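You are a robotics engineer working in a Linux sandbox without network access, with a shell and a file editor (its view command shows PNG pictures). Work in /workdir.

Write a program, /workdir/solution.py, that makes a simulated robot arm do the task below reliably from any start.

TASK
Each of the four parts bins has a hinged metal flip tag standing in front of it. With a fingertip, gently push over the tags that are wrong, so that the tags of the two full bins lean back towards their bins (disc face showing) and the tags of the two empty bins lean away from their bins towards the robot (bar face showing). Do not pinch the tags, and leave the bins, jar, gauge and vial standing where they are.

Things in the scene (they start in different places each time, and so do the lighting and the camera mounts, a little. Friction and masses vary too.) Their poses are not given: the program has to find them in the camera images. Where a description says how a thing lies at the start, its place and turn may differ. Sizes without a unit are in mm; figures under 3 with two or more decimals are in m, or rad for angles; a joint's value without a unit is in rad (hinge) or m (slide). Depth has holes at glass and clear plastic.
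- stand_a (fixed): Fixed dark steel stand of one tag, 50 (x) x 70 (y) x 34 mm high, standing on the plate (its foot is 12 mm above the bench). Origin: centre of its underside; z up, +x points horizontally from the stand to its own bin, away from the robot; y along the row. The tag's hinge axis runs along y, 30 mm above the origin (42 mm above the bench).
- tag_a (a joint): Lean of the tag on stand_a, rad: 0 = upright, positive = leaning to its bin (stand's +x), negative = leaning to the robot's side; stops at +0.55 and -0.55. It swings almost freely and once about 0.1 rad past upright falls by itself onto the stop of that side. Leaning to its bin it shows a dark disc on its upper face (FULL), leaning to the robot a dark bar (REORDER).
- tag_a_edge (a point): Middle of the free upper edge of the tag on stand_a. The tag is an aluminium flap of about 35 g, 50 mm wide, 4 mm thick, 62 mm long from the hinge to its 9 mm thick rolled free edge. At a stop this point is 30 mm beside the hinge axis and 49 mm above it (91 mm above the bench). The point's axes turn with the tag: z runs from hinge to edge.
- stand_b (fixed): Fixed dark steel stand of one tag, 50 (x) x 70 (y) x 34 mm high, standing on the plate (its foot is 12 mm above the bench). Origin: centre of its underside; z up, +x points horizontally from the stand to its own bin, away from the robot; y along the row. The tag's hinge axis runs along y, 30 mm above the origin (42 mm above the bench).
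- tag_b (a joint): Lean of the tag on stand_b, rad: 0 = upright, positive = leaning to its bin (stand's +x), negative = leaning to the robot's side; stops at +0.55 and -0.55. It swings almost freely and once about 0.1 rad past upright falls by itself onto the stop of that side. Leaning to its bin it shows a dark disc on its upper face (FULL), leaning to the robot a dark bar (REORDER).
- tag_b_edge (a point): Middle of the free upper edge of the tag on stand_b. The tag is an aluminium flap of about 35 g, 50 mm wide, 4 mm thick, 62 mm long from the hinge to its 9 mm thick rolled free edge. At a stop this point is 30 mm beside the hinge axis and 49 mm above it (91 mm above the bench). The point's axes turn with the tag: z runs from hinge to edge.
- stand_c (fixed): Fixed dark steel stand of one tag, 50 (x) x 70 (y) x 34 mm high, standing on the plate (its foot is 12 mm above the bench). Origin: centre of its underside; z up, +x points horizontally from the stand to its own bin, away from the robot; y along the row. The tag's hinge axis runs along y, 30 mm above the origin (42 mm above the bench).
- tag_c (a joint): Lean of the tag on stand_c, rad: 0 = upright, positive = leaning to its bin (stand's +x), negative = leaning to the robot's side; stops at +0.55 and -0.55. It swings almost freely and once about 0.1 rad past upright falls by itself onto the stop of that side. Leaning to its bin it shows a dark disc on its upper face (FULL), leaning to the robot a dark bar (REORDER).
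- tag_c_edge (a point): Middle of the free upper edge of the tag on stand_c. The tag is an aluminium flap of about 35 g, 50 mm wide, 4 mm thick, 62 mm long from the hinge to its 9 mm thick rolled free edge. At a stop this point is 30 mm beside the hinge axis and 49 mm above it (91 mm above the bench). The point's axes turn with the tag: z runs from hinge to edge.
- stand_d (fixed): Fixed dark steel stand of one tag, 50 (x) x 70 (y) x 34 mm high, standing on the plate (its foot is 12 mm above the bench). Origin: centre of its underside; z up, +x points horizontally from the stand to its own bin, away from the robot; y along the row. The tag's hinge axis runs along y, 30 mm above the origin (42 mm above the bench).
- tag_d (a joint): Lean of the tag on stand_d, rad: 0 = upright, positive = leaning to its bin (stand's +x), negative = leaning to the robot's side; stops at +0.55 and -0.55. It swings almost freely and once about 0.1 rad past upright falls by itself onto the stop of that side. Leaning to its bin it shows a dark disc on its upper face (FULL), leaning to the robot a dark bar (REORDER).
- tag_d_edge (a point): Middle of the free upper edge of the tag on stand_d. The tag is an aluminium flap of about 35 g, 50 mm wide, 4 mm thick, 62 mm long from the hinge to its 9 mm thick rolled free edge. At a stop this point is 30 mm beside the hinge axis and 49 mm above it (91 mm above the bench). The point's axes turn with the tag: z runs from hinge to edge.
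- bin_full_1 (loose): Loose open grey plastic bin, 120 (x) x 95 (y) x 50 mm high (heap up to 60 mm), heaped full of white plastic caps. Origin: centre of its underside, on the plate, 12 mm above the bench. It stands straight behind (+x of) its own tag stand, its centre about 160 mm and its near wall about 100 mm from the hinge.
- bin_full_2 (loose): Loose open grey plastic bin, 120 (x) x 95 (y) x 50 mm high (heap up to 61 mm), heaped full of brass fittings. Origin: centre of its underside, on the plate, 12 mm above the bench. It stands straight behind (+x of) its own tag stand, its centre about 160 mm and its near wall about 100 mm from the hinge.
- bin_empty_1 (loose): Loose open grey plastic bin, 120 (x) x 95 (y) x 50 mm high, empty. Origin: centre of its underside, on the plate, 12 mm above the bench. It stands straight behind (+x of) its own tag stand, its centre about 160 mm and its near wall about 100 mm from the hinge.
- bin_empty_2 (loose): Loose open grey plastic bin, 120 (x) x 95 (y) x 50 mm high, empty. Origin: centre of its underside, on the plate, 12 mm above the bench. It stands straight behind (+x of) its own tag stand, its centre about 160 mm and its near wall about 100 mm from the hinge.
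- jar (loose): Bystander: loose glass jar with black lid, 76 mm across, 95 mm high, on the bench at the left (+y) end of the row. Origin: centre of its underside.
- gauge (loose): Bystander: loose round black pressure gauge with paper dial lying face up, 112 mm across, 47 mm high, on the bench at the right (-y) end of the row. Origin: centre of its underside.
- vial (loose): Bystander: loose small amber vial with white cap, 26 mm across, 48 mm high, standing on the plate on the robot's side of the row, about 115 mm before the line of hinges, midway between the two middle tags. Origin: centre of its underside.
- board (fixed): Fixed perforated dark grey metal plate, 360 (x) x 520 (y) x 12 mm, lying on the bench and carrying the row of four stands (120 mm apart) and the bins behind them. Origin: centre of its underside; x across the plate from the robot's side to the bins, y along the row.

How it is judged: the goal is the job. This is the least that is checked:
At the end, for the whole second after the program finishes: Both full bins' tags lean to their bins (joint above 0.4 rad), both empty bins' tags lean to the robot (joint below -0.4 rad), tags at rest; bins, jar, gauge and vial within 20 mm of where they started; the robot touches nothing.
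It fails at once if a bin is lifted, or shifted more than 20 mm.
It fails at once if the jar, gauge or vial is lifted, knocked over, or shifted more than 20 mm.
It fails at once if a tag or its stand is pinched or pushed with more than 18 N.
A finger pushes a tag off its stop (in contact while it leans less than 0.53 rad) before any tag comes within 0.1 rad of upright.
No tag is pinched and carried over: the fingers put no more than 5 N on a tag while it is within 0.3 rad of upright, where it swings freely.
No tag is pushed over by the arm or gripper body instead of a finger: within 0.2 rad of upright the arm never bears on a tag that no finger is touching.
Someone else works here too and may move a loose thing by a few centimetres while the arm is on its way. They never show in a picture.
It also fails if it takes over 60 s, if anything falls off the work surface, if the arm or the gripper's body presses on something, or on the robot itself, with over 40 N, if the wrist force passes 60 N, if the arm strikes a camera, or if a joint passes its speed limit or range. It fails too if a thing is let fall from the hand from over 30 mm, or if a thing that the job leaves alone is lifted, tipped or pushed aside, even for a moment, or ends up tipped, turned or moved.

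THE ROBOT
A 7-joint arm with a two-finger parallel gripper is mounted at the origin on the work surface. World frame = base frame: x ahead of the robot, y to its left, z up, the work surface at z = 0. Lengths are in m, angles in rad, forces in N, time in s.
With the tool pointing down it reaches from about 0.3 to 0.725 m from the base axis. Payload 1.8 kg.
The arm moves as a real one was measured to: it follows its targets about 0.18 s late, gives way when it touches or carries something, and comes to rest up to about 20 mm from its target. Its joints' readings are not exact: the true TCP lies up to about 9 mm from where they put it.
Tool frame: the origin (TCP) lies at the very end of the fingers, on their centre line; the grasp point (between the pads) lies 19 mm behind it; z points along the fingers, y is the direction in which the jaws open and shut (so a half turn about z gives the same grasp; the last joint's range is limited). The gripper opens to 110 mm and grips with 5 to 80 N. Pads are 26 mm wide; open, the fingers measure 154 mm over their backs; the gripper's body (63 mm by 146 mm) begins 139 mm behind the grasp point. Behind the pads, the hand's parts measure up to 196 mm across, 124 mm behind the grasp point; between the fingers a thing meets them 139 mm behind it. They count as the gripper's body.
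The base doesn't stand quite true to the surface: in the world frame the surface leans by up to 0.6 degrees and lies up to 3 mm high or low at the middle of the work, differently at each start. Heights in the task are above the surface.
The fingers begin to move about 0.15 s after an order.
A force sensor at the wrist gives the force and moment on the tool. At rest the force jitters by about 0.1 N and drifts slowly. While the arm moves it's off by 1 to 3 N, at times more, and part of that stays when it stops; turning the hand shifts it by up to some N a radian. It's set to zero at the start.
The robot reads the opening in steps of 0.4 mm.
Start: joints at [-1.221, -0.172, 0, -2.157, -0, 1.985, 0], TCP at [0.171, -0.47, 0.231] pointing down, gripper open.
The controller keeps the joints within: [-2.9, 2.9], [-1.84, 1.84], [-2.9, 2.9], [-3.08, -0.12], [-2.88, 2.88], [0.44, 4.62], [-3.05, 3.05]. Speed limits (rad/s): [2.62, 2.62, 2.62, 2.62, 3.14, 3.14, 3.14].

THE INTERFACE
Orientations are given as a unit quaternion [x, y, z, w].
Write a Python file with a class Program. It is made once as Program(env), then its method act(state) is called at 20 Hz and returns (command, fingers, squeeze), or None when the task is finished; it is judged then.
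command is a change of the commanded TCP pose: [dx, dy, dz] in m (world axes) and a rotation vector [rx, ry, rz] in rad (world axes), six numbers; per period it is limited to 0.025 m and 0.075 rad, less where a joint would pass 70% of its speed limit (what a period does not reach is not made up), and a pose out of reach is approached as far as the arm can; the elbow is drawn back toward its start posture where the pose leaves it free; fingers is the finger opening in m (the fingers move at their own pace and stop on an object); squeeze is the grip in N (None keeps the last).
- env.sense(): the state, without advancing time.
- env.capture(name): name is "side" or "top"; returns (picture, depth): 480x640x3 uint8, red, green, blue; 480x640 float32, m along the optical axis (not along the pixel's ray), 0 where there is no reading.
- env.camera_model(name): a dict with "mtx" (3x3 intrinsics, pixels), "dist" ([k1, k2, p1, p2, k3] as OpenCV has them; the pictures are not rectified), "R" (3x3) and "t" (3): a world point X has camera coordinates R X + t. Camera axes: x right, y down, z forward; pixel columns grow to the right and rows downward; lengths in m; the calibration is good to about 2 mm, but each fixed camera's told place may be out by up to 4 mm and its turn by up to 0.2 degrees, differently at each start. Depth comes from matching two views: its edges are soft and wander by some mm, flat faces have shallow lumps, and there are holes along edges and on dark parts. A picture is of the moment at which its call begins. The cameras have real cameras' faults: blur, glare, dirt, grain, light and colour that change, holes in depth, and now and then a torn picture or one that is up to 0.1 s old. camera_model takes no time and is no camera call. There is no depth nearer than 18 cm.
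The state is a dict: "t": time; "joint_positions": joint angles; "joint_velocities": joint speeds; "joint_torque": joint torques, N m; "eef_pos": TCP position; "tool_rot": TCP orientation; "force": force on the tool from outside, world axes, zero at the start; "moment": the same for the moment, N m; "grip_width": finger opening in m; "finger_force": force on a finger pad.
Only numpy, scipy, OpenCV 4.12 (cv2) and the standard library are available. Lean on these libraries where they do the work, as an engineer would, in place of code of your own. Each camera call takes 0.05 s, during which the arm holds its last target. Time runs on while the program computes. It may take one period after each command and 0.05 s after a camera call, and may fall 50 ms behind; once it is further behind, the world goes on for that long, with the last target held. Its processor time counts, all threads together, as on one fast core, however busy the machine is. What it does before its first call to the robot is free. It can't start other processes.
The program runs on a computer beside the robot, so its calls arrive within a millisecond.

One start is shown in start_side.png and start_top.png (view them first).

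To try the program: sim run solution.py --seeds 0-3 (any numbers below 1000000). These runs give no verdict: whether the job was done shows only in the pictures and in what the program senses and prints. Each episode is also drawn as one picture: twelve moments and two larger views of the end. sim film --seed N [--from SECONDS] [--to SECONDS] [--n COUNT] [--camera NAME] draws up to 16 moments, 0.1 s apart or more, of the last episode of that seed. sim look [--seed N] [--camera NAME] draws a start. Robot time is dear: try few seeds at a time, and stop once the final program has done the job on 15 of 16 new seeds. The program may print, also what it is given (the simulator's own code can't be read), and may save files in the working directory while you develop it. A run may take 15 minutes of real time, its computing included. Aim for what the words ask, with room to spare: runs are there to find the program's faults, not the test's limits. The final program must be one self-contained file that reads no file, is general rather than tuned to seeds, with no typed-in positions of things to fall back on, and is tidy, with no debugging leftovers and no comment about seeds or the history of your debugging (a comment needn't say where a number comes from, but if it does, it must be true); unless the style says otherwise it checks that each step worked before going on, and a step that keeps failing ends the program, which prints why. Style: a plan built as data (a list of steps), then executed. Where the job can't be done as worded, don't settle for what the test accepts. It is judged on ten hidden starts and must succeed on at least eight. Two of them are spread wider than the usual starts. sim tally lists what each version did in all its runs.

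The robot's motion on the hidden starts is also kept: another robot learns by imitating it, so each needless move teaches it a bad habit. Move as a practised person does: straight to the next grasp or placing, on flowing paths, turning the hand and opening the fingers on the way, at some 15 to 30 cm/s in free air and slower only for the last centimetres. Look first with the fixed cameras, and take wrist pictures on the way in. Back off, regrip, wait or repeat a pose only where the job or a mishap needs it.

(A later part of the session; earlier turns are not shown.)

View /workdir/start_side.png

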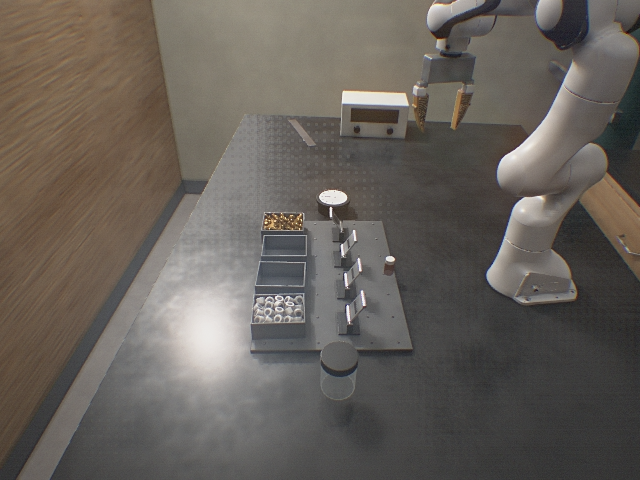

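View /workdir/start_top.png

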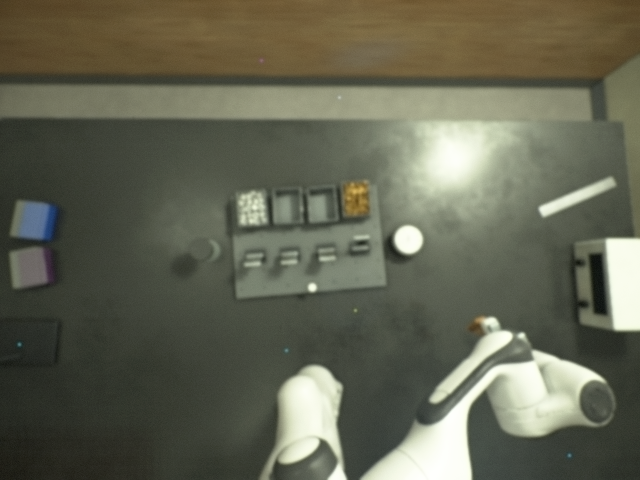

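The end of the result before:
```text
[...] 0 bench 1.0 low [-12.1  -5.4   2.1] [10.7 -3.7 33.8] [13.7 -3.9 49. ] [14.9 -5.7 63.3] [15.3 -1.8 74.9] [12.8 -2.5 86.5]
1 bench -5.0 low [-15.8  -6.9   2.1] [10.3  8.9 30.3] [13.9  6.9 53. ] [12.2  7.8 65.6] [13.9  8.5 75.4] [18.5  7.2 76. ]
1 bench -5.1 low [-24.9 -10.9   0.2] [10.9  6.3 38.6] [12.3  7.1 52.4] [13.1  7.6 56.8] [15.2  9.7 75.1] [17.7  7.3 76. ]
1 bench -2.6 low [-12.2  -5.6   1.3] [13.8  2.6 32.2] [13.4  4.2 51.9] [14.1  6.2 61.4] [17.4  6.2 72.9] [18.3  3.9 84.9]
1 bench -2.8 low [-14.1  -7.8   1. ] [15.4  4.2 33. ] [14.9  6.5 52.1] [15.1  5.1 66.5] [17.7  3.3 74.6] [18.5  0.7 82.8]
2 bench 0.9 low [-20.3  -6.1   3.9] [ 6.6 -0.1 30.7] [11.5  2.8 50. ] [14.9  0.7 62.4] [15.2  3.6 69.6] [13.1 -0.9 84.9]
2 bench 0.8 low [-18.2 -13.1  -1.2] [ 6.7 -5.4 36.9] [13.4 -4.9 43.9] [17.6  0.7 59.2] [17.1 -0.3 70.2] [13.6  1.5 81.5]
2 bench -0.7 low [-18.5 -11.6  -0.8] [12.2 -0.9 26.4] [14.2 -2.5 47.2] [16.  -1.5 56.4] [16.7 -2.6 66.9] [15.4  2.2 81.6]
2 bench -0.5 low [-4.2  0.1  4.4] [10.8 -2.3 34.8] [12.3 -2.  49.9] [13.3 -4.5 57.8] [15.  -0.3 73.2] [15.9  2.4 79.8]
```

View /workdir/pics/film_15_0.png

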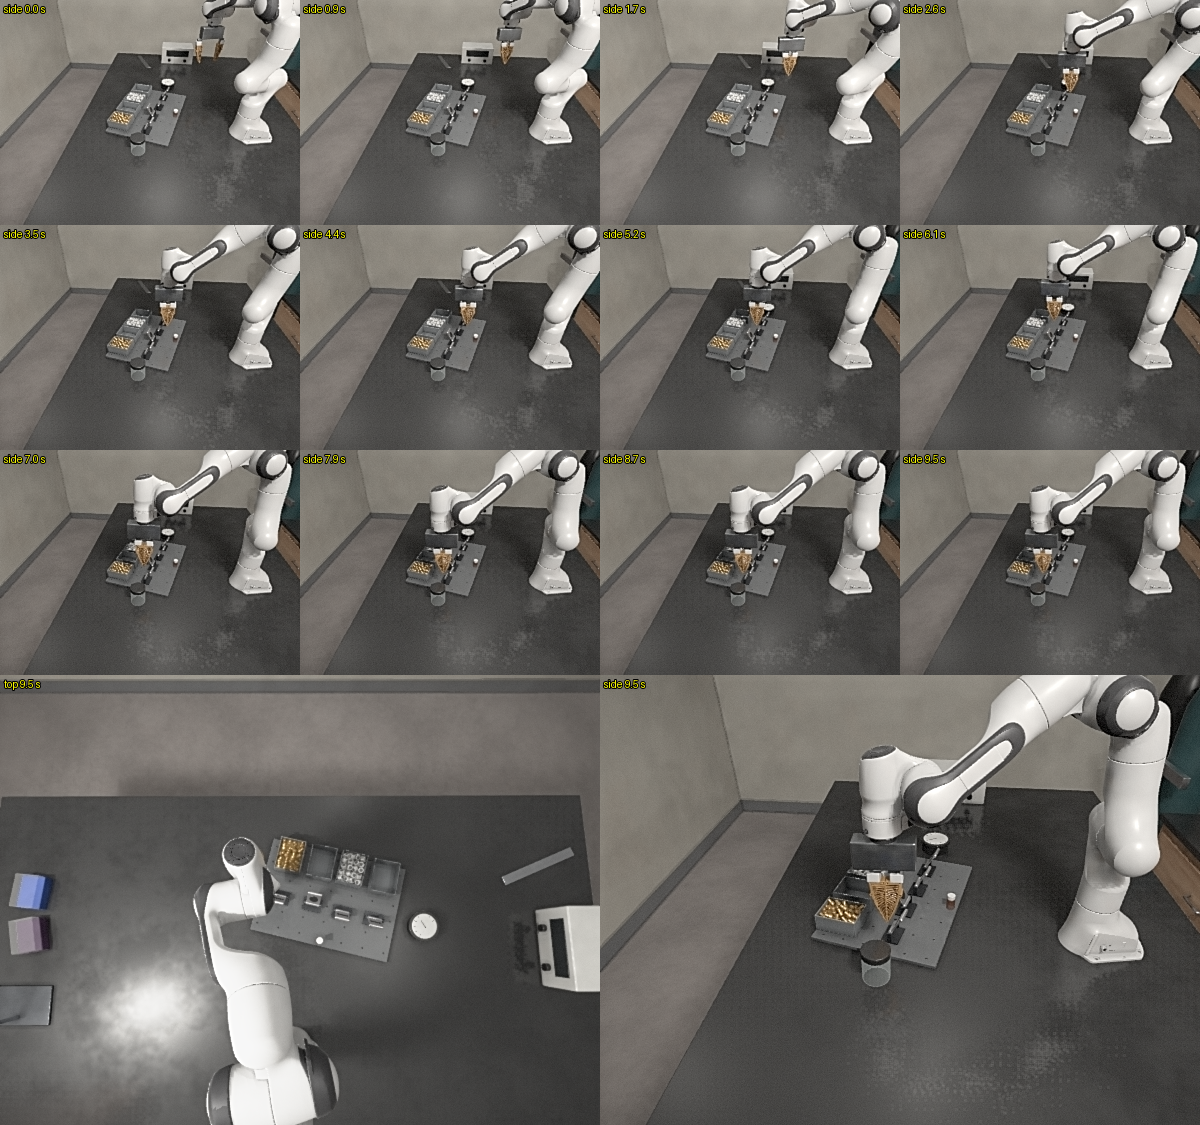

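```bash
cd /workdir; cat > v6.py <<'E'
import pickle,glob,numpy as np
from scipy.optimize import least_squares
np.set_printoptions(precision=1,suppress=True,linewidth=200)
d=pickle.load(open(sorted(glob.glob('data/p*.pkl'))[0],'rb'))
t=np.array([s['t'] for s,c in d['log']]);P=np.array([s['eef_pos'] for s,c in d['log']]);C=np.array([c for s,c in d['log']])
def sim(p):
    y=C[0].copy();o=[y.copy()]
    for i in range(1,len(t)):
        u=np.array([np.interp(t[i]-p[0],t,C[:,k]) for k in range(3)])
        y+=(u-y)*(1-np.exp(-(t[i]-t[i-1])/p[1]));o.append(y.copy())
    return np.array(o)
r=least_squares(lambda p:(sim(p)+p[2:]-P)[t>1].ravel(),[.12,.1,0,0,0]);print(r.x*1000,np.std(r.fun))
print(np.c_[t,(P-sim(r.x))*1000][::3])
E
python3 v6.py
```

```text
[234.4  34.1  -3.1   2.4  -1.7] 0.0030708623150292377
[[  0.    0.    0.    0. ]
 [  0.3  -0.   -0.   -0. ]
 [  0.5  -0.1  -0.   -0. ]
 [  0.6  -0.4  -0.5  -0.2]
 [  0.8  -1.6  -3.5  -1.9]
 [  0.9  -1.1  -5.4  -4. ]
 [  1.1   0.4  -5.2  -4.2]
 [  1.2   2.2  -3.5  -3.1]
 [  1.4   3.1  -1.2  -2. ]
 [  1.5   3.5   0.4  -1.4]
 [  1.6   3.5   1.6  -1.3]
 [  1.8   2.8   2.3  -1.4]
 [  1.9   1.8   2.5  -1.4]
 [  2.1  -0.9   2.2  -0.1]
 [  2.2  -4.1   1.5   1.4]
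 [  2.4  -7.4   0.6   0.3]
 [  2.5  -9.4   0.8  -1.4]
 [  2.7  -9.4   1.5  -1.8]
 [  2.9  -7.4   3.4  -1.9]
 [  3.   -3.7   3.6   1.1]
 [  3.1  -3.2   2.4   2.1]
 [  3.3  -4.4   2.9   0.3]
 [  3.5  -4.5   3.3  -1.7]
 [  3.6  -4.2   3.4  -1.1]
 [  3.8  -4.    3.5  -0.6]
 [  3.9  -3.9   3.3  -0.1]
 [  4.2  -3.7   3.3   0.6]
 [  4.3  -3.6   3.1   0.8]
 [  4.5  -4.3   3.    0.7]
 [  4.7  -8.1   3.3   0.2]
 [  4.8 -10.    3.9   1.1]
 [  5.   -9.2   4.    1.7]
 [  5.1  -7.5   3.9   0.8]
 [  5.2  -5.7   3.7  -1.3]
 [  5.4  -3.6   3.3  -3. ]
 [  5.5  -3.1   2.9  -3.4]
 [  5.7  -2.8   3.   -3.1]
 [  5.8  -0.1   2.5  -5.4]
 [  6.    2.7   1.4 -10.5]
 [  6.2   5.1   0.9  -7.4]
 [  6.3   4.8  -0.2  -4.2]
 [  6.5   2.7  -0.4  -4.3]
 [  6.6   0.5   4.1  -3.2]
 [  6.8  -2.    8.5  -1.9]
 [  6.9  -4.    8.6  -1.5]
 [  7.   -4.4   6.6  -2.4]
 [  7.2  -4.3   5.8  -4.3]
 [  7.3  -6.    1.8   0.8]
 [  7.5  -5.8  -0.3   1.5]
 [  7.7  -6.    0.   -3.5]
 [  7.8  -5.8   0.6  -3.8]
 [  8.   -5.6   0.6  -3.9]]
```

```bash
cd /workdir; cat > solution.py <<'E'
"""Set the flip tags in front of four parts bins: full -> to the bin, empty -> to the robot.

The row is found in the depth pictures of the two fixed cameras. A plan (a list of steps)
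is built for the wrong tags and run as one flowing path, each step being checked as the
arm passes it. A tag is pushed with the flat side of the closed fingertips: their backs
slope, and would press a leaning tag into its hinge.

Row frame: x from a stand to its bin, y along the row, z the height above the bench.
"""
from dataclasses import dataclass
from typing import Optional

import cv2
import numpy as np
from scipy.spatial.transform import Rotation

# The things (m, rad).
TO_BIN, UPRIGHT, TO_ROBOT = 1, 0, -1
SLOTS = (np.arange(4) - 1.5) * 0.120
PLATE_Z = 0.012
HINGE_Z = 0.042
STOP_ANGLE = 0.55
BIN_X = 0.160

# Seeing.
WORK_X, WORK_Y = (0.15, 0.95), (-0.60, 0.60)  # part of the bench that is searched
CELL = 0.004
ROW_TURNS = np.radians(np.arange(-45, 46, 2))
FRAMES = 3
MIN_POINTS = 10

# The stroke: TCP places along the push, from the hinge, and heights above the bench.
START_X, START_Z = -0.066, 0.080
END_X, END_Z = 0.004, 0.090
CLEAR_Z = 0.132      # above the tags and the jar
RETRY_EXTRA = 0.006  # a repeated stroke is this much longer at each end
MAX_TRIES = 3

# Moving (m, s, N).
TRAVEL_SPEED, HOP_SPEED, VERTICAL_SPEED, PUSH_SPEED = 0.27, 0.20, 0.13, 0.08
BLEND = 0.35         # time over which one step's velocity turns into the next one's
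ARM_LAG = 0.25
TRIM_GAIN, TRIM_LIMIT = 1.2, 0.025
MAX_SHIFT, MAX_TURN = 0.024, 0.07
PATH_TOLERANCE = 0.020
BUMP_FORCE = 7.0
SHUT_WIDTH, SQUEEZE = 0.004, 5.0


class Failure(Exception):
    """The job can't be carried on."""


@dataclass
class Tag:
    name: str
    foot: np.ndarray      # world point on the bench below the middle of the hinge
    axes: Rotation        # row frame -> world
    wanted: int
    lean: Optional[int]   # as last seen; None from a push until it is seen again
    tries: int = 0

    def point(self, along, height):
        """World point `along` from the hinge in the direction of the push."""
        return self.foot + self.axes.apply([self.wanted * along, 0.0, height])


@dataclass
class Step:
    name: str
    goal: np.ndarray
    speed: float
    tag: Optional[Tag] = None


# ---------------------------------------------------------------- seeing

class Camera:
    """A fixed camera that gives points as (world x, world y, height above the bench)."""

    def __init__(self, env, name):
        self.env, self.name = env, name
        model = env.camera_model(name)
        pixels = np.mgrid[:480, :640][::-1].reshape(2, -1).T.astype(np.float32)
        flat = cv2.undistortPoints(pixels[:, None], model["mtx"], model["dist"])[:, 0]
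        self.rays = (np.c_[flat, np.ones(len(flat))] @ model["R"]).astype(np.float32)
        self.centre = (-model["t"] @ model["R"]).astype(np.float32)
        self.bench = None  # plane z = a x + b y + c as this camera sees it

    def look(self, frames=1):
        depths = np.array([self.env.capture(self.name)[1].ravel() for _ in range(frames)])
        count = np.count_nonzero(depths, axis=0)
        depth = depths.sum(axis=0) / np.maximum(count, 1).astype(np.float32)
        points = self.centre + self.rays * depth[:, None]
        x, y = points[:, 0], points[:, 1]
        points = points[(count > 0) & (x > WORK_X[0]) & (x < WORK_X[1])
                        & (y > WORK_Y[0]) & (y < WORK_Y[1])]
        if self.bench is None:
            self.bench = fit_bench(points)
        points[:, 2] -= points[:, :2] @ self.bench[:2] + self.bench[2]
        return points[points[:, 2] < 0.12]


def fit_bench(points):
    low = points[np.abs(points[:, 2]) < 0.03][::7]
    if len(low) < 500:
        raise Failure("the bench is not seen")
    design = np.c_[low[:, :2], np.ones(len(low))]
    plane = np.array([0.0, 0.0, np.median(low[:, 2])])
    for tolerance in (0.012, 0.008, 0.006, 0.005, 0.005):
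        near = np.abs(low[:, 2] - design @ plane) < tolerance
        plane = np.linalg.lstsq(design[near], low[near, 2], rcond=None)[0]
    return plane


def row_template(turn):
    """Zero-mean height map of the plate with its tags and bins, centred on the hinge line."""
    grid = np.arange(-90, 91) * CELL
    gx, gy = np.meshgrid(grid, grid, indexing="ij")
    x = gx * np.cos(turn) + gy * np.sin(turn)
    y = gy * np.cos(turn) - gx * np.sin(turn)
    off_slot = np.abs(y[..., None] - SLOTS).min(axis=-1)
    height = np.full(x.shape, PLATE_Z)
    height[(np.abs(x) < 0.033) & (off_slot < 0.025)] = 0.050           # either lean
    height[(np.abs(x - BIN_X) < 0.060) & (off_slot < 0.0475)] = 0.045  # full or empty
    inside = (x > -0.09) & (x < 0.24) & (np.abs(y) < 0.26)
    return ((height - height[inside].mean()) * inside).astype(np.float32)


def find_row(points, templates):
    """Middle of the hinge line and the row's axes, by correlation with the height map."""
    edges = [np.arange(low, high, CELL) for low, high in (WORK_X, WORK_Y)]
    count, total = (cv2.GaussianBlur(np.histogram2d(*points[:, :2].T, edges, weights=w)[0], (0, 0), 1)
                    for w in (None, points[:, 2]))
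    heights = (total / (count + 1e-3)).astype(np.float32)
    scores = np.array([cv2.filter2D(heights, -1, t, borderType=cv2.BORDER_CONSTANT)
                       for t in templates])
    k, i, j = np.unravel_index(scores.argmax(), scores.shape)
    middle = np.array([edges[0][i] + CELL / 2, edges[1][j] + CELL / 2, 0.0])
    return middle, Rotation.from_euler("z", ROW_TURNS[k])


def flap_points(points, foot, axes, half_width):
    """Points on the upper part of a tag, in the row frame about its foot."""
    local = (points[points[:, 2] > 0.066] - [foot[0], foot[1], 0.0]) @ axes.as_matrix()
    x, y, z = local.T
    return local[(np.abs(y) < half_width) & (np.hypot(x, z - HINGE_Z) < 0.070) & (np.abs(x) < 0.05)]


def read_lean(flap):
    """TO_ROBOT, UPRIGHT or TO_BIN; None if the points don't settle it."""
    angles = np.arctan2(flap[:, 0], flap[:, 2] - HINGE_Z)
    votes = np.histogram(angles, [-1.1, -0.22, 0.22, 1.1])[0]
    if votes.max() < max(MIN_POINTS, 0.65 * votes.sum()):
        return None
    return (TO_ROBOT, UPRIGHT, TO_BIN)[votes.argmax()]


def hinge_offset(flap, lean):
    """How far along x the hinge of a tag at its stop lies from where it was expected."""
    return np.median(flap[:, 0] - lean * np.tan(STOP_ANGLE) * (flap[:, 2] - HINGE_Z))


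def bin_is_full(points, foot, axes):
    centre = foot + axes.apply([BIN_X, 0.0, 0.0])
    inside = points[np.linalg.norm(points[:, :2] - centre[:2], axis=1) < 0.028]
    if len(inside) < MIN_POINTS:
        raise Failure("the inside of a bin is not seen")
    return np.median(inside[:, 2]) > PLATE_Z + 0.025


def find_tags(top, side, templates):
    above, beside = top.look(FRAMES), side.look(FRAMES)
    middle, axes = find_row(above, templates)
    bench = (top.bench + side.bench) / 2
    tags = []
    for number, slot in enumerate(SLOTS, 1):
        name = f"tag {number} from the right"
        foot = middle + axes.apply([0.0, slot, 0.0])
        flaps = [flap_points(points, foot, axes, 0.045) for points in (above, beside)]
        lean = read_lean(np.vstack(flaps))
        if lean is None or len(flaps[0]) < MIN_POINTS:
            raise Failure(f"{name} is not seen clearly")
        offsets = [hinge_offset(f, lean) for f in flaps if len(f) >= 2 * MIN_POINTS or f is flaps[0]]
        foot = foot + axes.apply([np.mean(offsets), flaps[0][:, 1].mean(), 0.0])
        foot[2] = bench @ [foot[0], foot[1], 1.0]
        wanted = TO_BIN if bin_is_full(above, foot, axes) else TO_ROBOT
        tags.append(Tag(name, foot, axes, wanted, lean))
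    if sum(tag.wanted == TO_BIN for tag in tags) != 2:
        raise Failure("two full and two empty bins are not seen")
    return tags


# ---------------------------------------------------------------- planning

def plan_pushes(tags, here):
    """Steps that push the given tags over, working along the row from its nearer end."""
    if np.linalg.norm(tags[-1].foot - here) < np.linalg.norm(tags[0].foot - here):
        tags = tags[::-1]
    plan = []
    for tag in tags:
        if tag.tries >= MAX_TRIES:
            raise Failure(f"{tag.name} is still wrong after {MAX_TRIES} tries")
        start, end = START_X - tag.tries * RETRY_EXTRA, END_X + tag.tries * RETRY_EXTRA
        plan += [
            Step("approach", tag.point(start, CLEAR_Z), HOP_SPEED if plan else TRAVEL_SPEED, tag),
            Step("lower", tag.point(start, START_Z), VERTICAL_SPEED, tag),
            Step("push", tag.point(end, END_Z), PUSH_SPEED, tag),
            Step("lift", tag.point(end, CLEAR_Z), VERTICAL_SPEED, tag),
        ]
    return plan


def pushing_pose(axes, now):
    """Fingers down and jaws along the row, whichever way round is the smaller turn."""
    options = [axes * Rotation.from_euler(axis, np.pi) for axis in "xy"]
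    return min(options, key=lambda option: (option * now.inv()).magnitude())


class Path:
    """The straight lines through a plan's goals, their corners rounded by a moving average."""

    def __init__(self, start, plan):
        self.points = np.array([start] + [step.goal for step in plan])
        lengths = np.linalg.norm(np.diff(self.points, axis=0), axis=1)
        durations = np.maximum(lengths / [step.speed for step in plan], 0.05)
        self.knots = np.r_[0.0, np.cumsum(durations)]
        self.passes = self.knots[1:] + BLEND / 2

    def position(self, t):
        window = t - np.linspace(0.0, BLEND, 15)
        return np.array([np.interp(window, self.knots, axis).mean() for axis in self.points.T])


# ---------------------------------------------------------------- executing

class Program:
    def __init__(self, env):
        self.templates = [row_template(turn) for turn in ROW_TURNS]
        self.env = env
        self.top, self.side = Camera(env, "top"), Camera(env, "side")
        self.state = None
        self.tags = []
        self.target = self.target_rot = self.pose = None
        self.trim = np.zeros(3)  # offset that cancels the arm's standing error
        self.job = self.run()

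    def act(self, state):
        self.state = state
        try:
            return next(self.job, None)
        except Failure as failure:
            print(f"Stopped: {failure}.")
            return None

    def run(self):
        home = self.state["eef_pos"].copy()
        self.target = home.copy()
        self.target_rot = Rotation.from_quat(self.state["tool_rot"])
        self.tags = self.survey()
        self.pose = pushing_pose(self.tags[0].axes, self.target_rot)

        for _ in range(len(self.tags) * MAX_TRIES):
            wrong = [tag for tag in self.tags if tag.lean not in (tag.wanted, None)]
            unseen = [tag for tag in self.tags if tag.lean is None]
            here = self.target - self.trim
            if wrong:
                plan = plan_pushes(wrong, here)
            elif not unseen:
                print("Done: all four tags were seen leaning the right way.")
                return
            elif np.linalg.norm(here - home) > PATH_TOLERANCE:
                plan = [Step("clear the view", home, TRAVEL_SPEED)]
            else:
                raise Failure(f"{unseen[0].name} can't be seen after its push")
            mishap = yield from self.execute(plan)
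            if mishap:
                print(f"Mishap: {mishap}.")
                yield from self.back_off()
            self.inspect()
        raise Failure("the steps keep failing")

    def survey(self):
        for _ in range(MAX_TRIES - 1):
            try:
                return find_tags(self.top, self.side, self.templates)
            except Failure as failure:
                print(f"Looking again: {failure}.")
        return find_tags(self.top, self.side, self.templates)

    def inspect(self):
        """Update the leans of the tags in view, looking again while a pushed one is unseen."""
        for _ in range(FRAMES):
            self.read_leans(np.vstack([self.side.look(), self.top.look()]), self.tags)
            if all(tag.lean is not None for tag in self.tags):
                return

    @staticmethod
    def read_leans(points, tags):
        for tag in tags:
            lean = read_lean(flap_points(points, tag.foot, tag.axes, 0.032))
            if lean is not None:
                tag.lean = lean

    def back_off(self):
        """Rise straight up from where the hand is."""
        goal = self.state["eef_pos"].copy()
        self.target = self.target.copy()
        goal[2] = max(goal[2], max(tag.foot[2] for tag in self.tags) + CLEAR_Z)
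        yield from self.execute([Step("back off", goal, VERTICAL_SPEED)], guarded=False)

    def execute(self, plan, guarded=True):
        """Run a plan to its end, or to the first mishap, which is returned."""
        path = Path(self.target - self.trim, plan)
        first_rot = self.target_rot
        turn = (self.pose * first_rot.inv()).as_rotvec()
        begun = last = self.env.sense()["t"]
        usual_force = self.state["force"].copy()
        index = 0
        while True:
            self.state = state = self.env.sense()
            t, dt, last = state["t"] - begun, state["t"] - last, state["t"]
            error = path.position(t - ARM_LAG) - state["eef_pos"]
            self.trim = np.clip(self.trim + TRIM_GAIN * dt * error, -TRIM_LIMIT, TRIM_LIMIT)

            step = plan[min(index, len(plan) - 1)]
            usual_force += min(dt, 1.0) * (state["force"] - usual_force)
            if guarded and np.linalg.norm(state["force"] - usual_force) > BUMP_FORCE:
                return f"{step.name}: the hand met something"
            if index < len(plan) and t >= path.passes[index] + ARM_LAG:
                fault = self.check(step, error)
                if fault:
                    return f"{step.name}: {fault}"
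                index += 1
            if t >= path.knots[-1] + BLEND + ARM_LAG:
                return None

            t = self.env.sense()["t"] - begun
            share = np.interp(t, [0.0, path.passes[0]], [0.0, 1.0])
            yield self.command(path.position(t) + self.trim,
                               Rotation.from_rotvec(share * turn) * first_rot)

    def check(self, step, error):
        """What is wrong as the arm passes a step's goal, or None."""
        tag = step.tag
        if step.name == "approach":
            tag.tries += 1
            if self.state["grip_width"] > SHUT_WIDTH:
                return "the fingers are not shut"
        if np.linalg.norm(error) > PATH_TOLERANCE:
            return "the hand is off its path"
        if step.name == "lower":
            tag.lean = None
        if step.name == "lift":
            self.read_leans(self.side.look(), [tag])
            if tag.lean not in (tag.wanted, None):
                return f"{tag.name} did not fall over"
        return None

    def command(self, position, rotation):
        shift = limited(position - self.target, MAX_SHIFT)
        turn = limited((rotation * self.target_rot.inv()).as_rotvec(), MAX_TURN)
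        self.target = self.target + shift
        self.target_rot = Rotation.from_rotvec(turn) * self.target_rot
        return np.r_[shift, turn], 0.0, SQUEEZE


def limited(vector, length):
    return vector * min(1.0, length / max(np.linalg.norm(vector), 1e-9))
E
cat > tail_log.py <<'E'

import pickle as _pk, time as _tm
_Base=Program
class _Env:
    def __init__(s,e): s.e=e;s.caps=[]
    def sense(s): return s.e.sense()
    def camera_model(s,n): return s.e.camera_model(n)
    def capture(s,n):
        st=s.e.sense();r=s.e.capture(n);s.caps.append((n,st,r));return r
class Program(_Base):
    def __init__(s,env):
        super().__init__(_Env(env));s.log=[]
    def read_leans(s,points,tags):
        o=[]
        for t in tags:
            f=flap_points(points,t.foot,t.axes,0.032)
            o.append(np.histogram(np.arctan2(f[:,0],f[:,2]-HINGE_Z),[-1.1,-.22,.22,1.1])[0].tolist())
        print('%.2f'%s.state['t'],[t.name[4] for t in tags],o)
        _Base.read_leans(points,tags)
    def survey(s):
        T=super().survey();print([(t.lean,t.wanted,np.round(t.foot,3).tolist()) for t in T],T[0].axes.as_rotvec()[2].round(2),s.env.sense()['t']);return T
    def act(s,st):
        r=super().act(st);s.log.append((st,None if s.target is None else s.target.copy(),s.trim.copy()))
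        if r is None:
            _pk.dump(dict(log=s.log,caps=s.env.caps,m={n:s.env.camera_model(n) for n in('top','side')},tags=[(t.foot,t.axes.as_matrix(),t.wanted,t.tries) for t in s.tags]),open('/workdir/data/r%d.pkl'%(_tm.time_ns()//1000000),'wb'))
        return r
E
cat > off.py <<'E'
import pickle,glob,time,numpy as np,solution as S
class Env:
    def __init__(s,d): s.d=d;s.i=0
    def camera_model(s,n): return s.d[n]['m']
    def capture(s,n): s.i+=1;return s.d[n]['c'][s.i%4]
for f in sorted(glob.glob('data/g*.pkl')):
    t=time.process_time();p=S.Program(Env(pickle.load(open(f,'rb'))));t1=time.process_time();T=p.survey();t2=time.process_time();p.side.look();t3=time.process_time()
    print([(x.lean,x.wanted) for x in T],np.round(T[0].foot,3),np.round([t1-t,t2-t1,t3-t2],3))
E
python3 off.py; cat solution.py tail_log.py > dev.py; sim run dev.py --seeds 0-1
```

```text
[(-1, -1), (-1, 1), (1, -1), (-1, 1)] [ 0.46  -0.3    0.002] [0.348 0.49  0.007]
[(-1, 1), (-1, -1), (1, 1), (-1, -1)] [ 0.456 -0.302 -0.004] [0.229 0.499 0.009]
[(-1, -1), (1, 1), (-1, -1), (-1, 1)] [ 0.494 -0.094 -0.   ] [0.237 0.494 0.009]
[(-1, 1), (1, 1), (-1, -1), (-1, -1)] [ 0.436 -0.278 -0.007] [0.241 0.497 0.009]
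[(1, 1), (-1, -1), (-1, -1), (-1, 1)] [ 0.538 -0.186 -0.001] [0.241 0.5   0.009]
[(-1, 1), (1, -1), (-1, 1), (-1, -1)] [ 0.534 -0.215  0.003] [0.24  0.492 0.009]
[(1, 1), (-1, -1), (-1, 1), (-1, -1)] [ 0.52  -0.181 -0.001] [0.247 0.492 0.007]
[(-1, 1), (-1, 1), (-1, -1), (1, -1)] [ 0.478 -0.099 -0.002] [0.222 0.487 0.009]
[(-1, 1), (-1, -1), (1, -1), (-1, 1)] [ 0.524 -0.17   0.003] [0.231 0.488 0.006]
[(-1, 1), (-1, 1), (-1, -1), (1, -1)] [ 0.527 -0.141 -0.004] [0.236 0.494 0.009]
[(-1, -1), (-1, -1), (1, 1), (-1, 1)] [ 0.436 -0.222  0.   ] [0.228 0.479 0.009]
[(-1, 1), (-1, -1), (1, 1), (-1, -1)] [ 0.442 -0.138  0.001] [0.257 0.5   0.009]
seed 0: ran (10.22 s, 0.22 s of it while the program computed)
  peaks (forces smoothed over 0.04 s; joint_speed as a share of its limit): {'wrist_N': 1.6, 'joint_speed': 0.16}
  printed:
    [(-1, -1, [0.461, -0.3, 0.001]), (-1, 1, [0.482, -0.184, 0.002]), (1, -1, [0.513, -0.076, 0.003]), (-1, 1, [0.543, 0.047, 0.004])] -0.23 0.5167
    4.07 ['2'] [[0, 0, 77]]
    6.32 ['3'] [[23, 2, 0]]
    8.62 ['4'] [[0, 5, 135]]
    8.82 ['1', '2', '3', '4'] [[92, 0, 0], [0, 0, 155], [89, 0, 7], [0, 2, 116]]
    Done: all four tags were seen leaning the right way.
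seed 1: ran (6.62 s, 0.22 s of it while the program computed)
  peaks (forces smoothed over 0.04 s; joint_speed as a share of its limit): {'wrist_N': 1.57, 'joint_speed': 0.23}
  printed:
    [(1, 1, [0.537, -0.185, -0.001]), (-1, -1, [0.512, -0.066, -0.001]), (-1, -1, [0.483, 0.05, -0.0]), (-1, 1, [0.454, 0.167, -0.0])] 0.26 0.5167
    5.02 ['4'] [[0, 2, 81]]
    5.22 ['1', '2', '3', '4'] [[0, 7, 135], [116, 0, 0], [64, 0, 0], [2, 8, 91]]
    Done: all four tags were seen leaning the right way.
seed 0 drawn, picture: /workdir/pics/film_17_0.png
seed 1 drawn, picture: /workdir/pics/film_17_1.png
2 run
```

View /workdir/pics/film_17_0.png

```bash
cd /workdir; cat > v7.py <<'E'
import pickle,glob,sys,numpy as np
np.set_printoptions(precision=1,suppress=True,linewidth=200)
d=pickle.load(open(sorted(glob.glob('data/r*.pkl'))[int(sys.argv[1])],'rb'))
T=[t for t in d['tags'] if t[3]];prev=None
for st,tg,tr in d['log'][::2]:
    p=st['eef_pos'];t=min(T,key=lambda t:abs(((p-t[0])@t[1])[1]))
    v=0 if prev is None else np.linalg.norm(p-prev['eef_pos'])/(st['t']-prev['t']);prev=st
    print('%.2f'%st['t'],(p-t[0])@t[1]*[t[2],1,1]*1000,'v %.2f'%v,'trim',tr*1000,'F',st['force'])
E
python3 v7.py 0; sim film --seed 0 --from 2.8 --to 4.4 --n 16 --camera side
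```

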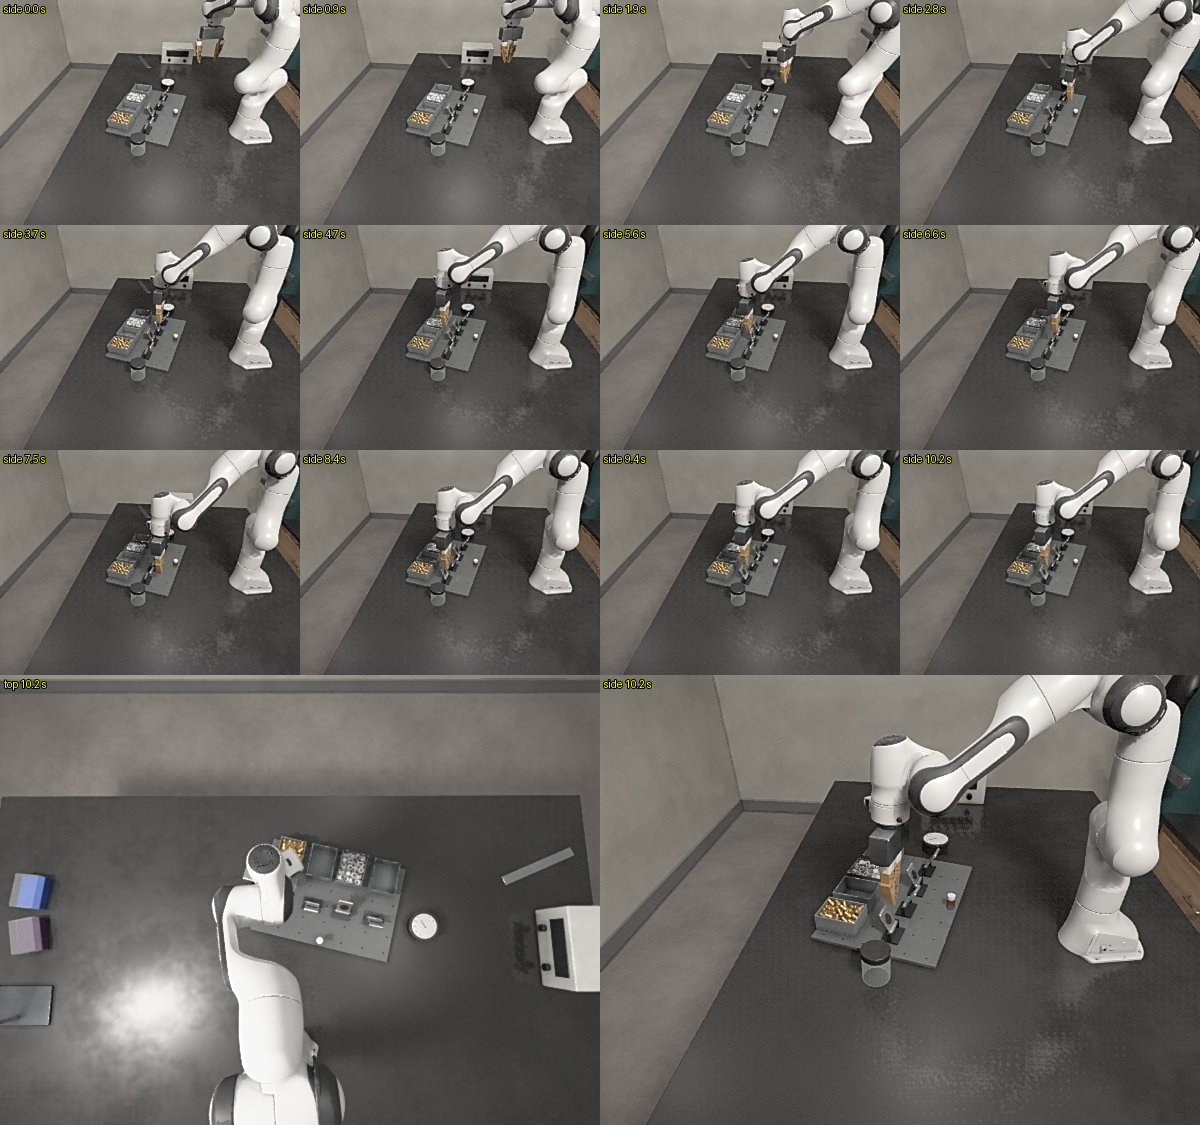

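```text
0.07 [-437.5 -540.6  228.2] v 0.00 trim [0. 0. 0.] F [0.1 0.  0. ]
0.62 [-437.5 -540.6  228.1] v 0.00 trim [ 0.  0. -0.] F [-0.   0.   0.1]
0.72 [-437.5 -540.6  228.2] v 0.00 trim [-0. -0. -0.] F [-0.3 -0.1 -0. ]
0.82 [-436.3 -539.6  227.2] v 0.02 trim [-0.  -0.   0.1] F [-0.5  0.   0.2]
0.92 [-432.2 -535.   224.3] v 0.07 trim [-0.1  0.1  0.3] F [-0.9 -0.7  0.2]
1.02 [-423.9 -524.1  220.3] v 0.14 trim [-0.2  0.5  0.8] F [-0.4 -1.9  0.4]
1.12 [-411.1 -506.8  216.7] v 0.22 trim [-0.3  1.   1.3] F [-0.6 -1.  -0.5]
1.22 [-395.4 -485.1  214. ] v 0.27 trim [-0.5  1.6  1.8] F [ 0.1 -0.2 -0.1]
1.32 [-378.5 -461.4  211.9] v 0.29 trim [-0.8  2.   2. ] F [ 0.4 -0.1  1. ]
1.42 [-362.2 -437.1  209.8] v 0.29 trim [-1.3  2.1  2.1] F [0.9 0.4 0. ]
1.52 [-347.1 -413.1  207.1] v 0.28 trim [-1.6  1.9  1.9] F [ 0.4 -0.1  0.5]
1.62 [-332.8 -389.9  203.6] v 0.28 trim [-1.9  1.6  1.7] F [-0.4  1.6 -0.6]
1.72 [-318.6 -367.1  199.5] v 0.27 trim [-2.1  1.3  1.5] F [-0.4  0.1 -0.2]
1.82 [-304.3 -344.9  195.3] v 0.27 trim [-2.1  0.9  1.3] F [0.1 0.8 0.6]
1.92 [-289.7 -322.7  191. ] v 0.27 trim [-2.   0.5  1.2] F [0.3 0.3 0.8]
2.02 [-275.1 -300.7  186.9] v 0.27 trim [-1.9  0.1  1.1] F [-0.1  0.4 -0.5]
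2.12 [-260.6 -278.4  182.9] v 0.27 trim [-1.7 -0.3  1. ] F [-0.1  0.6 -0.3]
2.22 [-246.  -256.6  179.2] v 0.26 trim [-1.5 -0.6  0.9] F [ 0.9  0.5 -0.5]
2.32 [-231.4 -235.2  175.4] v 0.26 trim [-1.2 -0.9  0.7] F [0.8 0.7 0.4]
2.42 [-216.7 -214.   171.5] v 0.26 trim [-0.9 -1.1  0.6] F [ 0.2 -0.3  0.7]
2.52 [-202.2 -193.   168.1] v 0.26 trim [-0.5 -1.1  0.4] F [0.2 0.7 0.9]
2.62 [-188.  -172.   165.2] v 0.26 trim [-0.1 -1.   0.2] F [0.9 0.8 1.1]
2.72 [-173.9 -151.2  161.5] v 0.25 trim [ 0.4 -0.7 -0.2] F [0.6 0.1 0.6]
2.82 [-160.6 -130.4  156.4] v 0.25 trim [ 1.1 -0.3 -0.4] F [-0.3  0.2  0.6]
2.92 [-146.9 -109.8  151.5] v 0.25 trim [ 1.9  0.4 -0.5] F [-0.5 -0.  -0.5]
3.02 [-131.9  -89.   147.5] v 0.26 trim [ 2.7  1.2 -0.6] F [ 0.3  0.3 -0.1]
3.12 [-115.8  -66.7  144. ] v 0.28 trim [ 3.4  2.1 -0.7] F [0.9 0.2 0.3]
3.22 [-99.7 -43.2 140.3] v 0.29 trim [ 4.1  2.7 -0.9] F [ 0.9  1.5 -0.2]
3.32 [-85.8 -22.5 135. ] v 0.25 trim [ 4.6  3.1 -1. ] F [0.2 2.  0.4]
3.42 [-75.8  -8.5 127. ] v 0.19 trim [ 5.1  3.3 -1.1] F [1.2 2.3 1.1]
3.52 [-69.8  -1.6 116. ] v 0.14 trim [ 5.5  3.4 -1.2] F [-0.1  2.   0.6]
3.62 [-66.8   0.5 103.6] v 0.13 trim [ 5.7  3.4 -1.2] F [ 0.5  0.8 -0.9]
3.72 [-64.3   0.8  92.6] v 0.11 trim [ 5.7  3.3 -1.2] F [ 0.4  1.  -0.6]
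3.82 [-62.1   0.2  84.1] v 0.09 trim [ 5.7  3.3 -1.1] F [ 0.2  1.  -1.1]
3.92 [-58.7  -0.5  79.8] v 0.06 trim [ 6.   3.4 -0.8] F [-0.6  0.7 -1. ]
4.02 [-52.1  -0.6  79.9] v 0.07 trim [ 6.3  3.6 -0.5] F [-0.5  0.8 -0.7]
4.12 [-42.6  -0.5  82.3] v 0.10 trim [ 6.6  3.7 -0.3] F [0.5 0.5 0.2]
4.22 [-32.4  -0.2  84.8] v 0.10 trim [ 6.6  3.7 -0.3] F [-0.1  0.3 -0. ]
4.32 [-22.7   0.2  86.6] v 0.10 trim [ 6.4  3.7 -0.3] F [0.4 0.6 0.1]
4.42 [-13.4   0.5  87.7] v 0.09 trim [ 6.   3.5 -0.4] F [0.2 0.3 0.1]
4.52 [-4.8  1.  88.7] v 0.09 trim [ 5.6  3.3 -0.5] F [ 0.7  0.8 -0.1]
4.62 [ 1.7  1.6 90.7] v 0.07 trim [ 5.1  3.  -0.4] F [ 0.4  0.7 -0.3]
4.72 [ 6.   2.  95.5] v 0.06 trim [ 4.7  2.6 -0.1] F [ 0.7  0.8 -0.8]
4.82 [  9.1   2.3 102.8] v 0.08 trim [4.1 2.2 0.4] F [ 0.5  0.8 -0.3]
4.92 [ 11.7   2.3 111.1] v 0.09 trim [3.4 1.7 1.3] F [ 0.2  0.8 -0.3]
5.02 [ 12.8   1.9 118.8] v 0.08 trim [2.5 1.2 2.2] F [0.5 0.6 0.9]
5.17 [ 12.4   1.2 126.4] v 0.05 trim [1.  0.6 3.3] F [0.1 0.9 0.8]
picture: /workdir/pics/part_0_0.png
```

View /workdir/pics/part_0_0.png

```bash
cd /workdir; python3 v7.py 1 | tail -68
```

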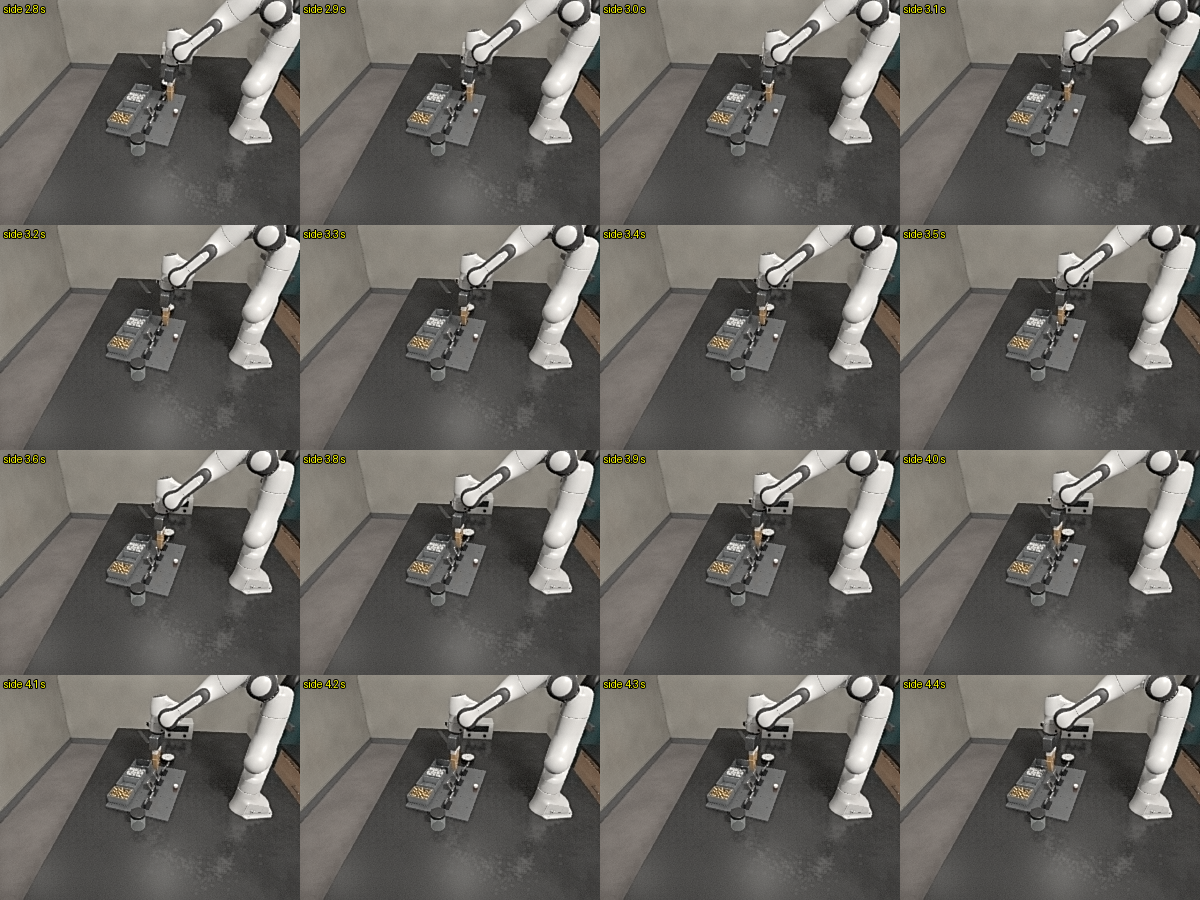

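```text
1.92 [-126.1 -116.5  164.1] v 0.26 trim [-2.6  0.1  2.5] F [ 0.4 -0.2 -0.2]
2.02 [-115.9  -93.3  159.1] v 0.26 trim [-2.4 -0.2  2.4] F [-0.7 -0.1 -0.1]
2.12 [-105.6  -70.2  154.5] v 0.26 trim [-2.  -0.5  2.1] F [-1.2 -0.2  0.5]
2.22 [-95.  -47.7 149.3] v 0.25 trim [-1.5 -0.7  1.6] F [-1.4 -0.2  0.3]
2.32 [-85.1 -27.4 142.5] v 0.24 trim [-0.8 -0.7  1. ] F [-0.3  1.5  1.1]
2.42 [-77.3 -11.9 133.6] v 0.20 trim [-0.1 -0.8  0.5] F [0.2 1.3 0.3]
2.52 [-72.   -2.9 122.5] v 0.15 trim [ 0.5 -0.9  0.1] F [-0.3  0.6  0.2]
2.62 [-69.4   0.4 109.6] v 0.14 trim [ 0.9 -1.1 -0.3] F [-0.4  0.3 -0.2]
2.72 [-67.9   1.6  97.1] v 0.13 trim [ 1.2 -1.3 -0.6] F [-0.8  0.7 -1.4]
2.82 [-65.8   1.7  87.3] v 0.10 trim [ 1.5 -1.6 -0.7] F [-0.6 -0.1 -0.6]
2.92 [-63.2   1.5  81.2] v 0.07 trim [ 2.  -1.9 -0.6] F [-0.7  0.1 -1.2]
3.02 [-57.9   1.5  79.8] v 0.05 trim [ 2.8 -2.3 -0.3] F [-1.5 -0.6 -0.6]
3.12 [-48.5   1.3  81.7] v 0.10 trim [ 3.6 -2.6 -0.1] F [-0.6  0.  -0.7]
3.22 [-37.5   1.1  84.5] v 0.11 trim [ 3.9 -2.8 -0.1] F [-1.  -0.4  0.5]
3.32 [-26.8   0.9  86.5] v 0.11 trim [ 4.  -2.9 -0.1] F [-0.6 -0.6  0. ]
3.42 [-16.6   0.7  87.7] v 0.10 trim [ 3.8 -3.  -0.2] F [-1.3 -0.2  0.1]
3.52 [-8.   0.7 88.4] v 0.09 trim [ 3.4 -3.  -0.3] F [-0.5  0.3 -0.7]
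3.62 [-1.2  0.8 90.1] v 0.07 trim [ 3.1 -3.  -0.3] F [-0.6 -0.5 -1.4]
3.72 [ 3.7  0.9 94.4] v 0.07 trim [ 2.7 -3.  -0.1] F [-0.5 -0.2 -1.2]
3.82 [  7.2   0.8 101.5] v 0.08 trim [ 2.3 -3.   0.3] F [-0.1 -0.5 -0.4]
3.92 [ 11.3   2.1 109.9] v 0.09 trim [ 1.6 -3.   1. ] F [-0.8 -0.5 -0.7]
4.02 [ 16.1   7.3 118.2] v 0.11 trim [ 0.7 -2.8  1.9] F [-1.4 -0.2  0.4]
4.17 [ 24.6  24.5 128.7] v 0.15 trim [-0.5 -2.6  2.6] F [-0.7 -0.8  0.2]
4.27 [ 30.2  39.1 133.3] v 0.16 trim [-0.7 -2.4  2.6] F [-1.3 -1.3  0.2]
4.37 [-31.9 -54.8 135.2] v 0.19 trim [-0.6 -2.2  2.2] F [-1.7 -0.2 -0.3]
4.47 [-41.2 -35.8 135.7] v 0.21 trim [-0.3 -2.3  1.7] F [-0.5  0.8  0. ]
4.57 [-50.4 -19.1 133.7] v 0.19 trim [-0.  -2.6  1.4] F [0.4 0.8 0.2]
4.67 [-56.5  -7.1 128.3] v 0.15 trim [ 0.3 -2.9  1.2] F [-0.   0.3  0. ]
4.77 [-58.3  -0.5 119.6] v 0.11 trim [ 0.9 -3.3  1.1] F [-0.6  0.   0.4]
4.87 [-58.2   1.6 108.3] v 0.11 trim [ 1.7 -3.7  1. ] F [-0.6  0.1 -0.1]
4.97 [-58.8   0.9  96.9] v 0.11 trim [ 2.5 -4.   0.9] F [-0.5 -0.1 -0.3]
5.07 [-59.1  -0.5  87.7] v 0.09 trim [ 3.1 -4.1  0.9] F [ 0.  -0.7 -1.1]
5.17 [-57.   -1.7  81.7] v 0.06 trim [ 3.3 -4.   1. ] F [-1.2 -1.1 -0.5]
5.27 [-53.5  -1.9  78.3] v 0.05 trim [ 3.2 -3.8  1.3] F [-0.1 -0.7 -0.4]
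5.37 [-48.8  -1.9  77.1] v 0.05 trim [ 2.7 -3.4  2. ] F [-0.  -0.1 -0.1]
5.47 [-42.9  -2.2  78.1] v 0.06 trim [ 2.  -3.   2.8] F [-0.4 -0.1 -0.2]
5.57 [-35.3  -2.9  80.5] v 0.08 trim [ 1.1 -2.5  3.4] F [-0.5 -0.4  0. ]
5.67 [-26.7  -4.   83.2] v 0.09 trim [ 0.4 -1.8  3.9] F [ 0.2 -0.1  0.3]
5.77 [-17.6  -4.6  85.9] v 0.09 trim [-0.2 -1.1  4.2] F [-0.6 -0.2 -0.2]
5.87 [-9.9 -4.7 89.4] v 0.09 trim [-0.7 -0.4  4.3] F [-0.7 -0.3 -0.4]
5.97 [-5.5 -4.4 95. ] v 0.07 trim [-1.3  0.2  4.3] F [-0.7 -0.2 -0.1]
6.07 [ -4.6  -3.8 103.3] v 0.08 trim [-2.   0.9  4.5] F [-0.8  0.2 -0.4]
6.17 [ -3.1  -1.6 113.4] v 0.10 trim [-2.8  1.4  4.7] F [-0.7 -0.9  0.2]
6.27 [ -0.4   4.3 123.1] v 0.12 trim [-3.7  1.9  4.9] F [-1.1 -1.4  0.1]
6.42 [  7.6  22.2 132.2] v 0.14 trim [-5.   2.6  4.8] F [-1.5 -0.2  0.1]
6.52 [ 15.2  38.  133.8] v 0.18 trim [-5.9  3.2  4.7] F [-1.2 -1.9 -0.2]
6.62 [ 25.9  58.3 133.1] v 0.23 trim [-6.7  3.5  4.5] F [-0.8 -0.1 -0. ]
6.72 [-38.6 -47.6 131.3] v 0.24 trim [-7.2  3.5  4.5] F [-0.2 -0.2  0.3]
6.82 [-49.9 -28.2 130.6] v 0.22 trim [-7.5  3.1  4.7] F [-0.6  0.5 -0.2]
6.92 [-60.1 -13.7 129. ] v 0.18 trim [-7.4  2.6  4.8] F [-1.4  1.2  0.9]
7.02 [-68.4  -5.4 125.1] v 0.12 trim [-6.9  2.3  4.7] F [-0.8  1.   0.3]
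7.12 [-72.7  -2.4 118.6] v 0.08 trim [-6.1  2.2  4.4] F [-1.1  1.2  0.8]
7.22 [-74.7  -2.4 109.5] v 0.09 trim [-5.   2.3  3.8] F [-1.2  0.5  0. ]
7.32 [-74.6  -2.6  99.6] v 0.10 trim [-3.8  2.3  2.9] F [-1.  -0.  -0.4]
7.42 [-72.3  -2.5  91.1] v 0.09 trim [-2.5  2.3  2.2] F [-1.3 -0.  -0.4]
7.52 [-68.7  -2.4  85.2] v 0.07 trim [-1.   2.3  1.7] F [-1.   0.1 -0.9]
7.62 [-61.8  -2.1  83.6] v 0.07 trim [0.6 2.2 1.5] F [-1.   0.1 -0.9]
7.72 [-51.4  -1.   84.8] v 0.11 trim [2.  2.  1.4] F [-0.8  0.3 -0.6]
7.82 [-39.7   0.3  86.7] v 0.12 trim [3.  1.8 1.2] F [-0.5  0.   0.4]
7.92 [-28.3   1.4  88. ] v 0.11 trim [3.5 1.5 0.9] F [-0.8  1.   0.4]
8.02 [-17.8   2.2  88.6] v 0.11 trim [3.6 1.2 0.7] F [-0.7 -0.3 -0.1]
8.12 [-9.1  2.6 89.3] v 0.09 trim [3.6 0.9 0.6] F [-0.7  0.  -0.3]
8.22 [-2.4  2.6 91.5] v 0.07 trim [3.5 0.6 0.6] F [-0.8  0.  -0.5]
8.32 [ 2.5  2.6 96.7] v 0.07 trim [3.4 0.3 0.8] F [-0.5 -0.3 -0.6]
8.42 [  6.2   2.8 104.5] v 0.09 trim [3.1 0.1 1.2] F [-0.9 -0.2 -0.1]
8.52 [  9.2   3.4 112.8] v 0.09 trim [ 2.5 -0.2  1.9] F [-0.5  0.2 -0. ]
8.62 [ 10.8   3.5 120.3] v 0.08 trim [ 1.6 -0.4  2.7] F [-0.4 -0.8 -0.1]
8.77 [ 10.9   3.  127.1] v 0.05 trim [ 0.3 -0.7  3.6] F [-0.3 -0.1  0. ]
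```

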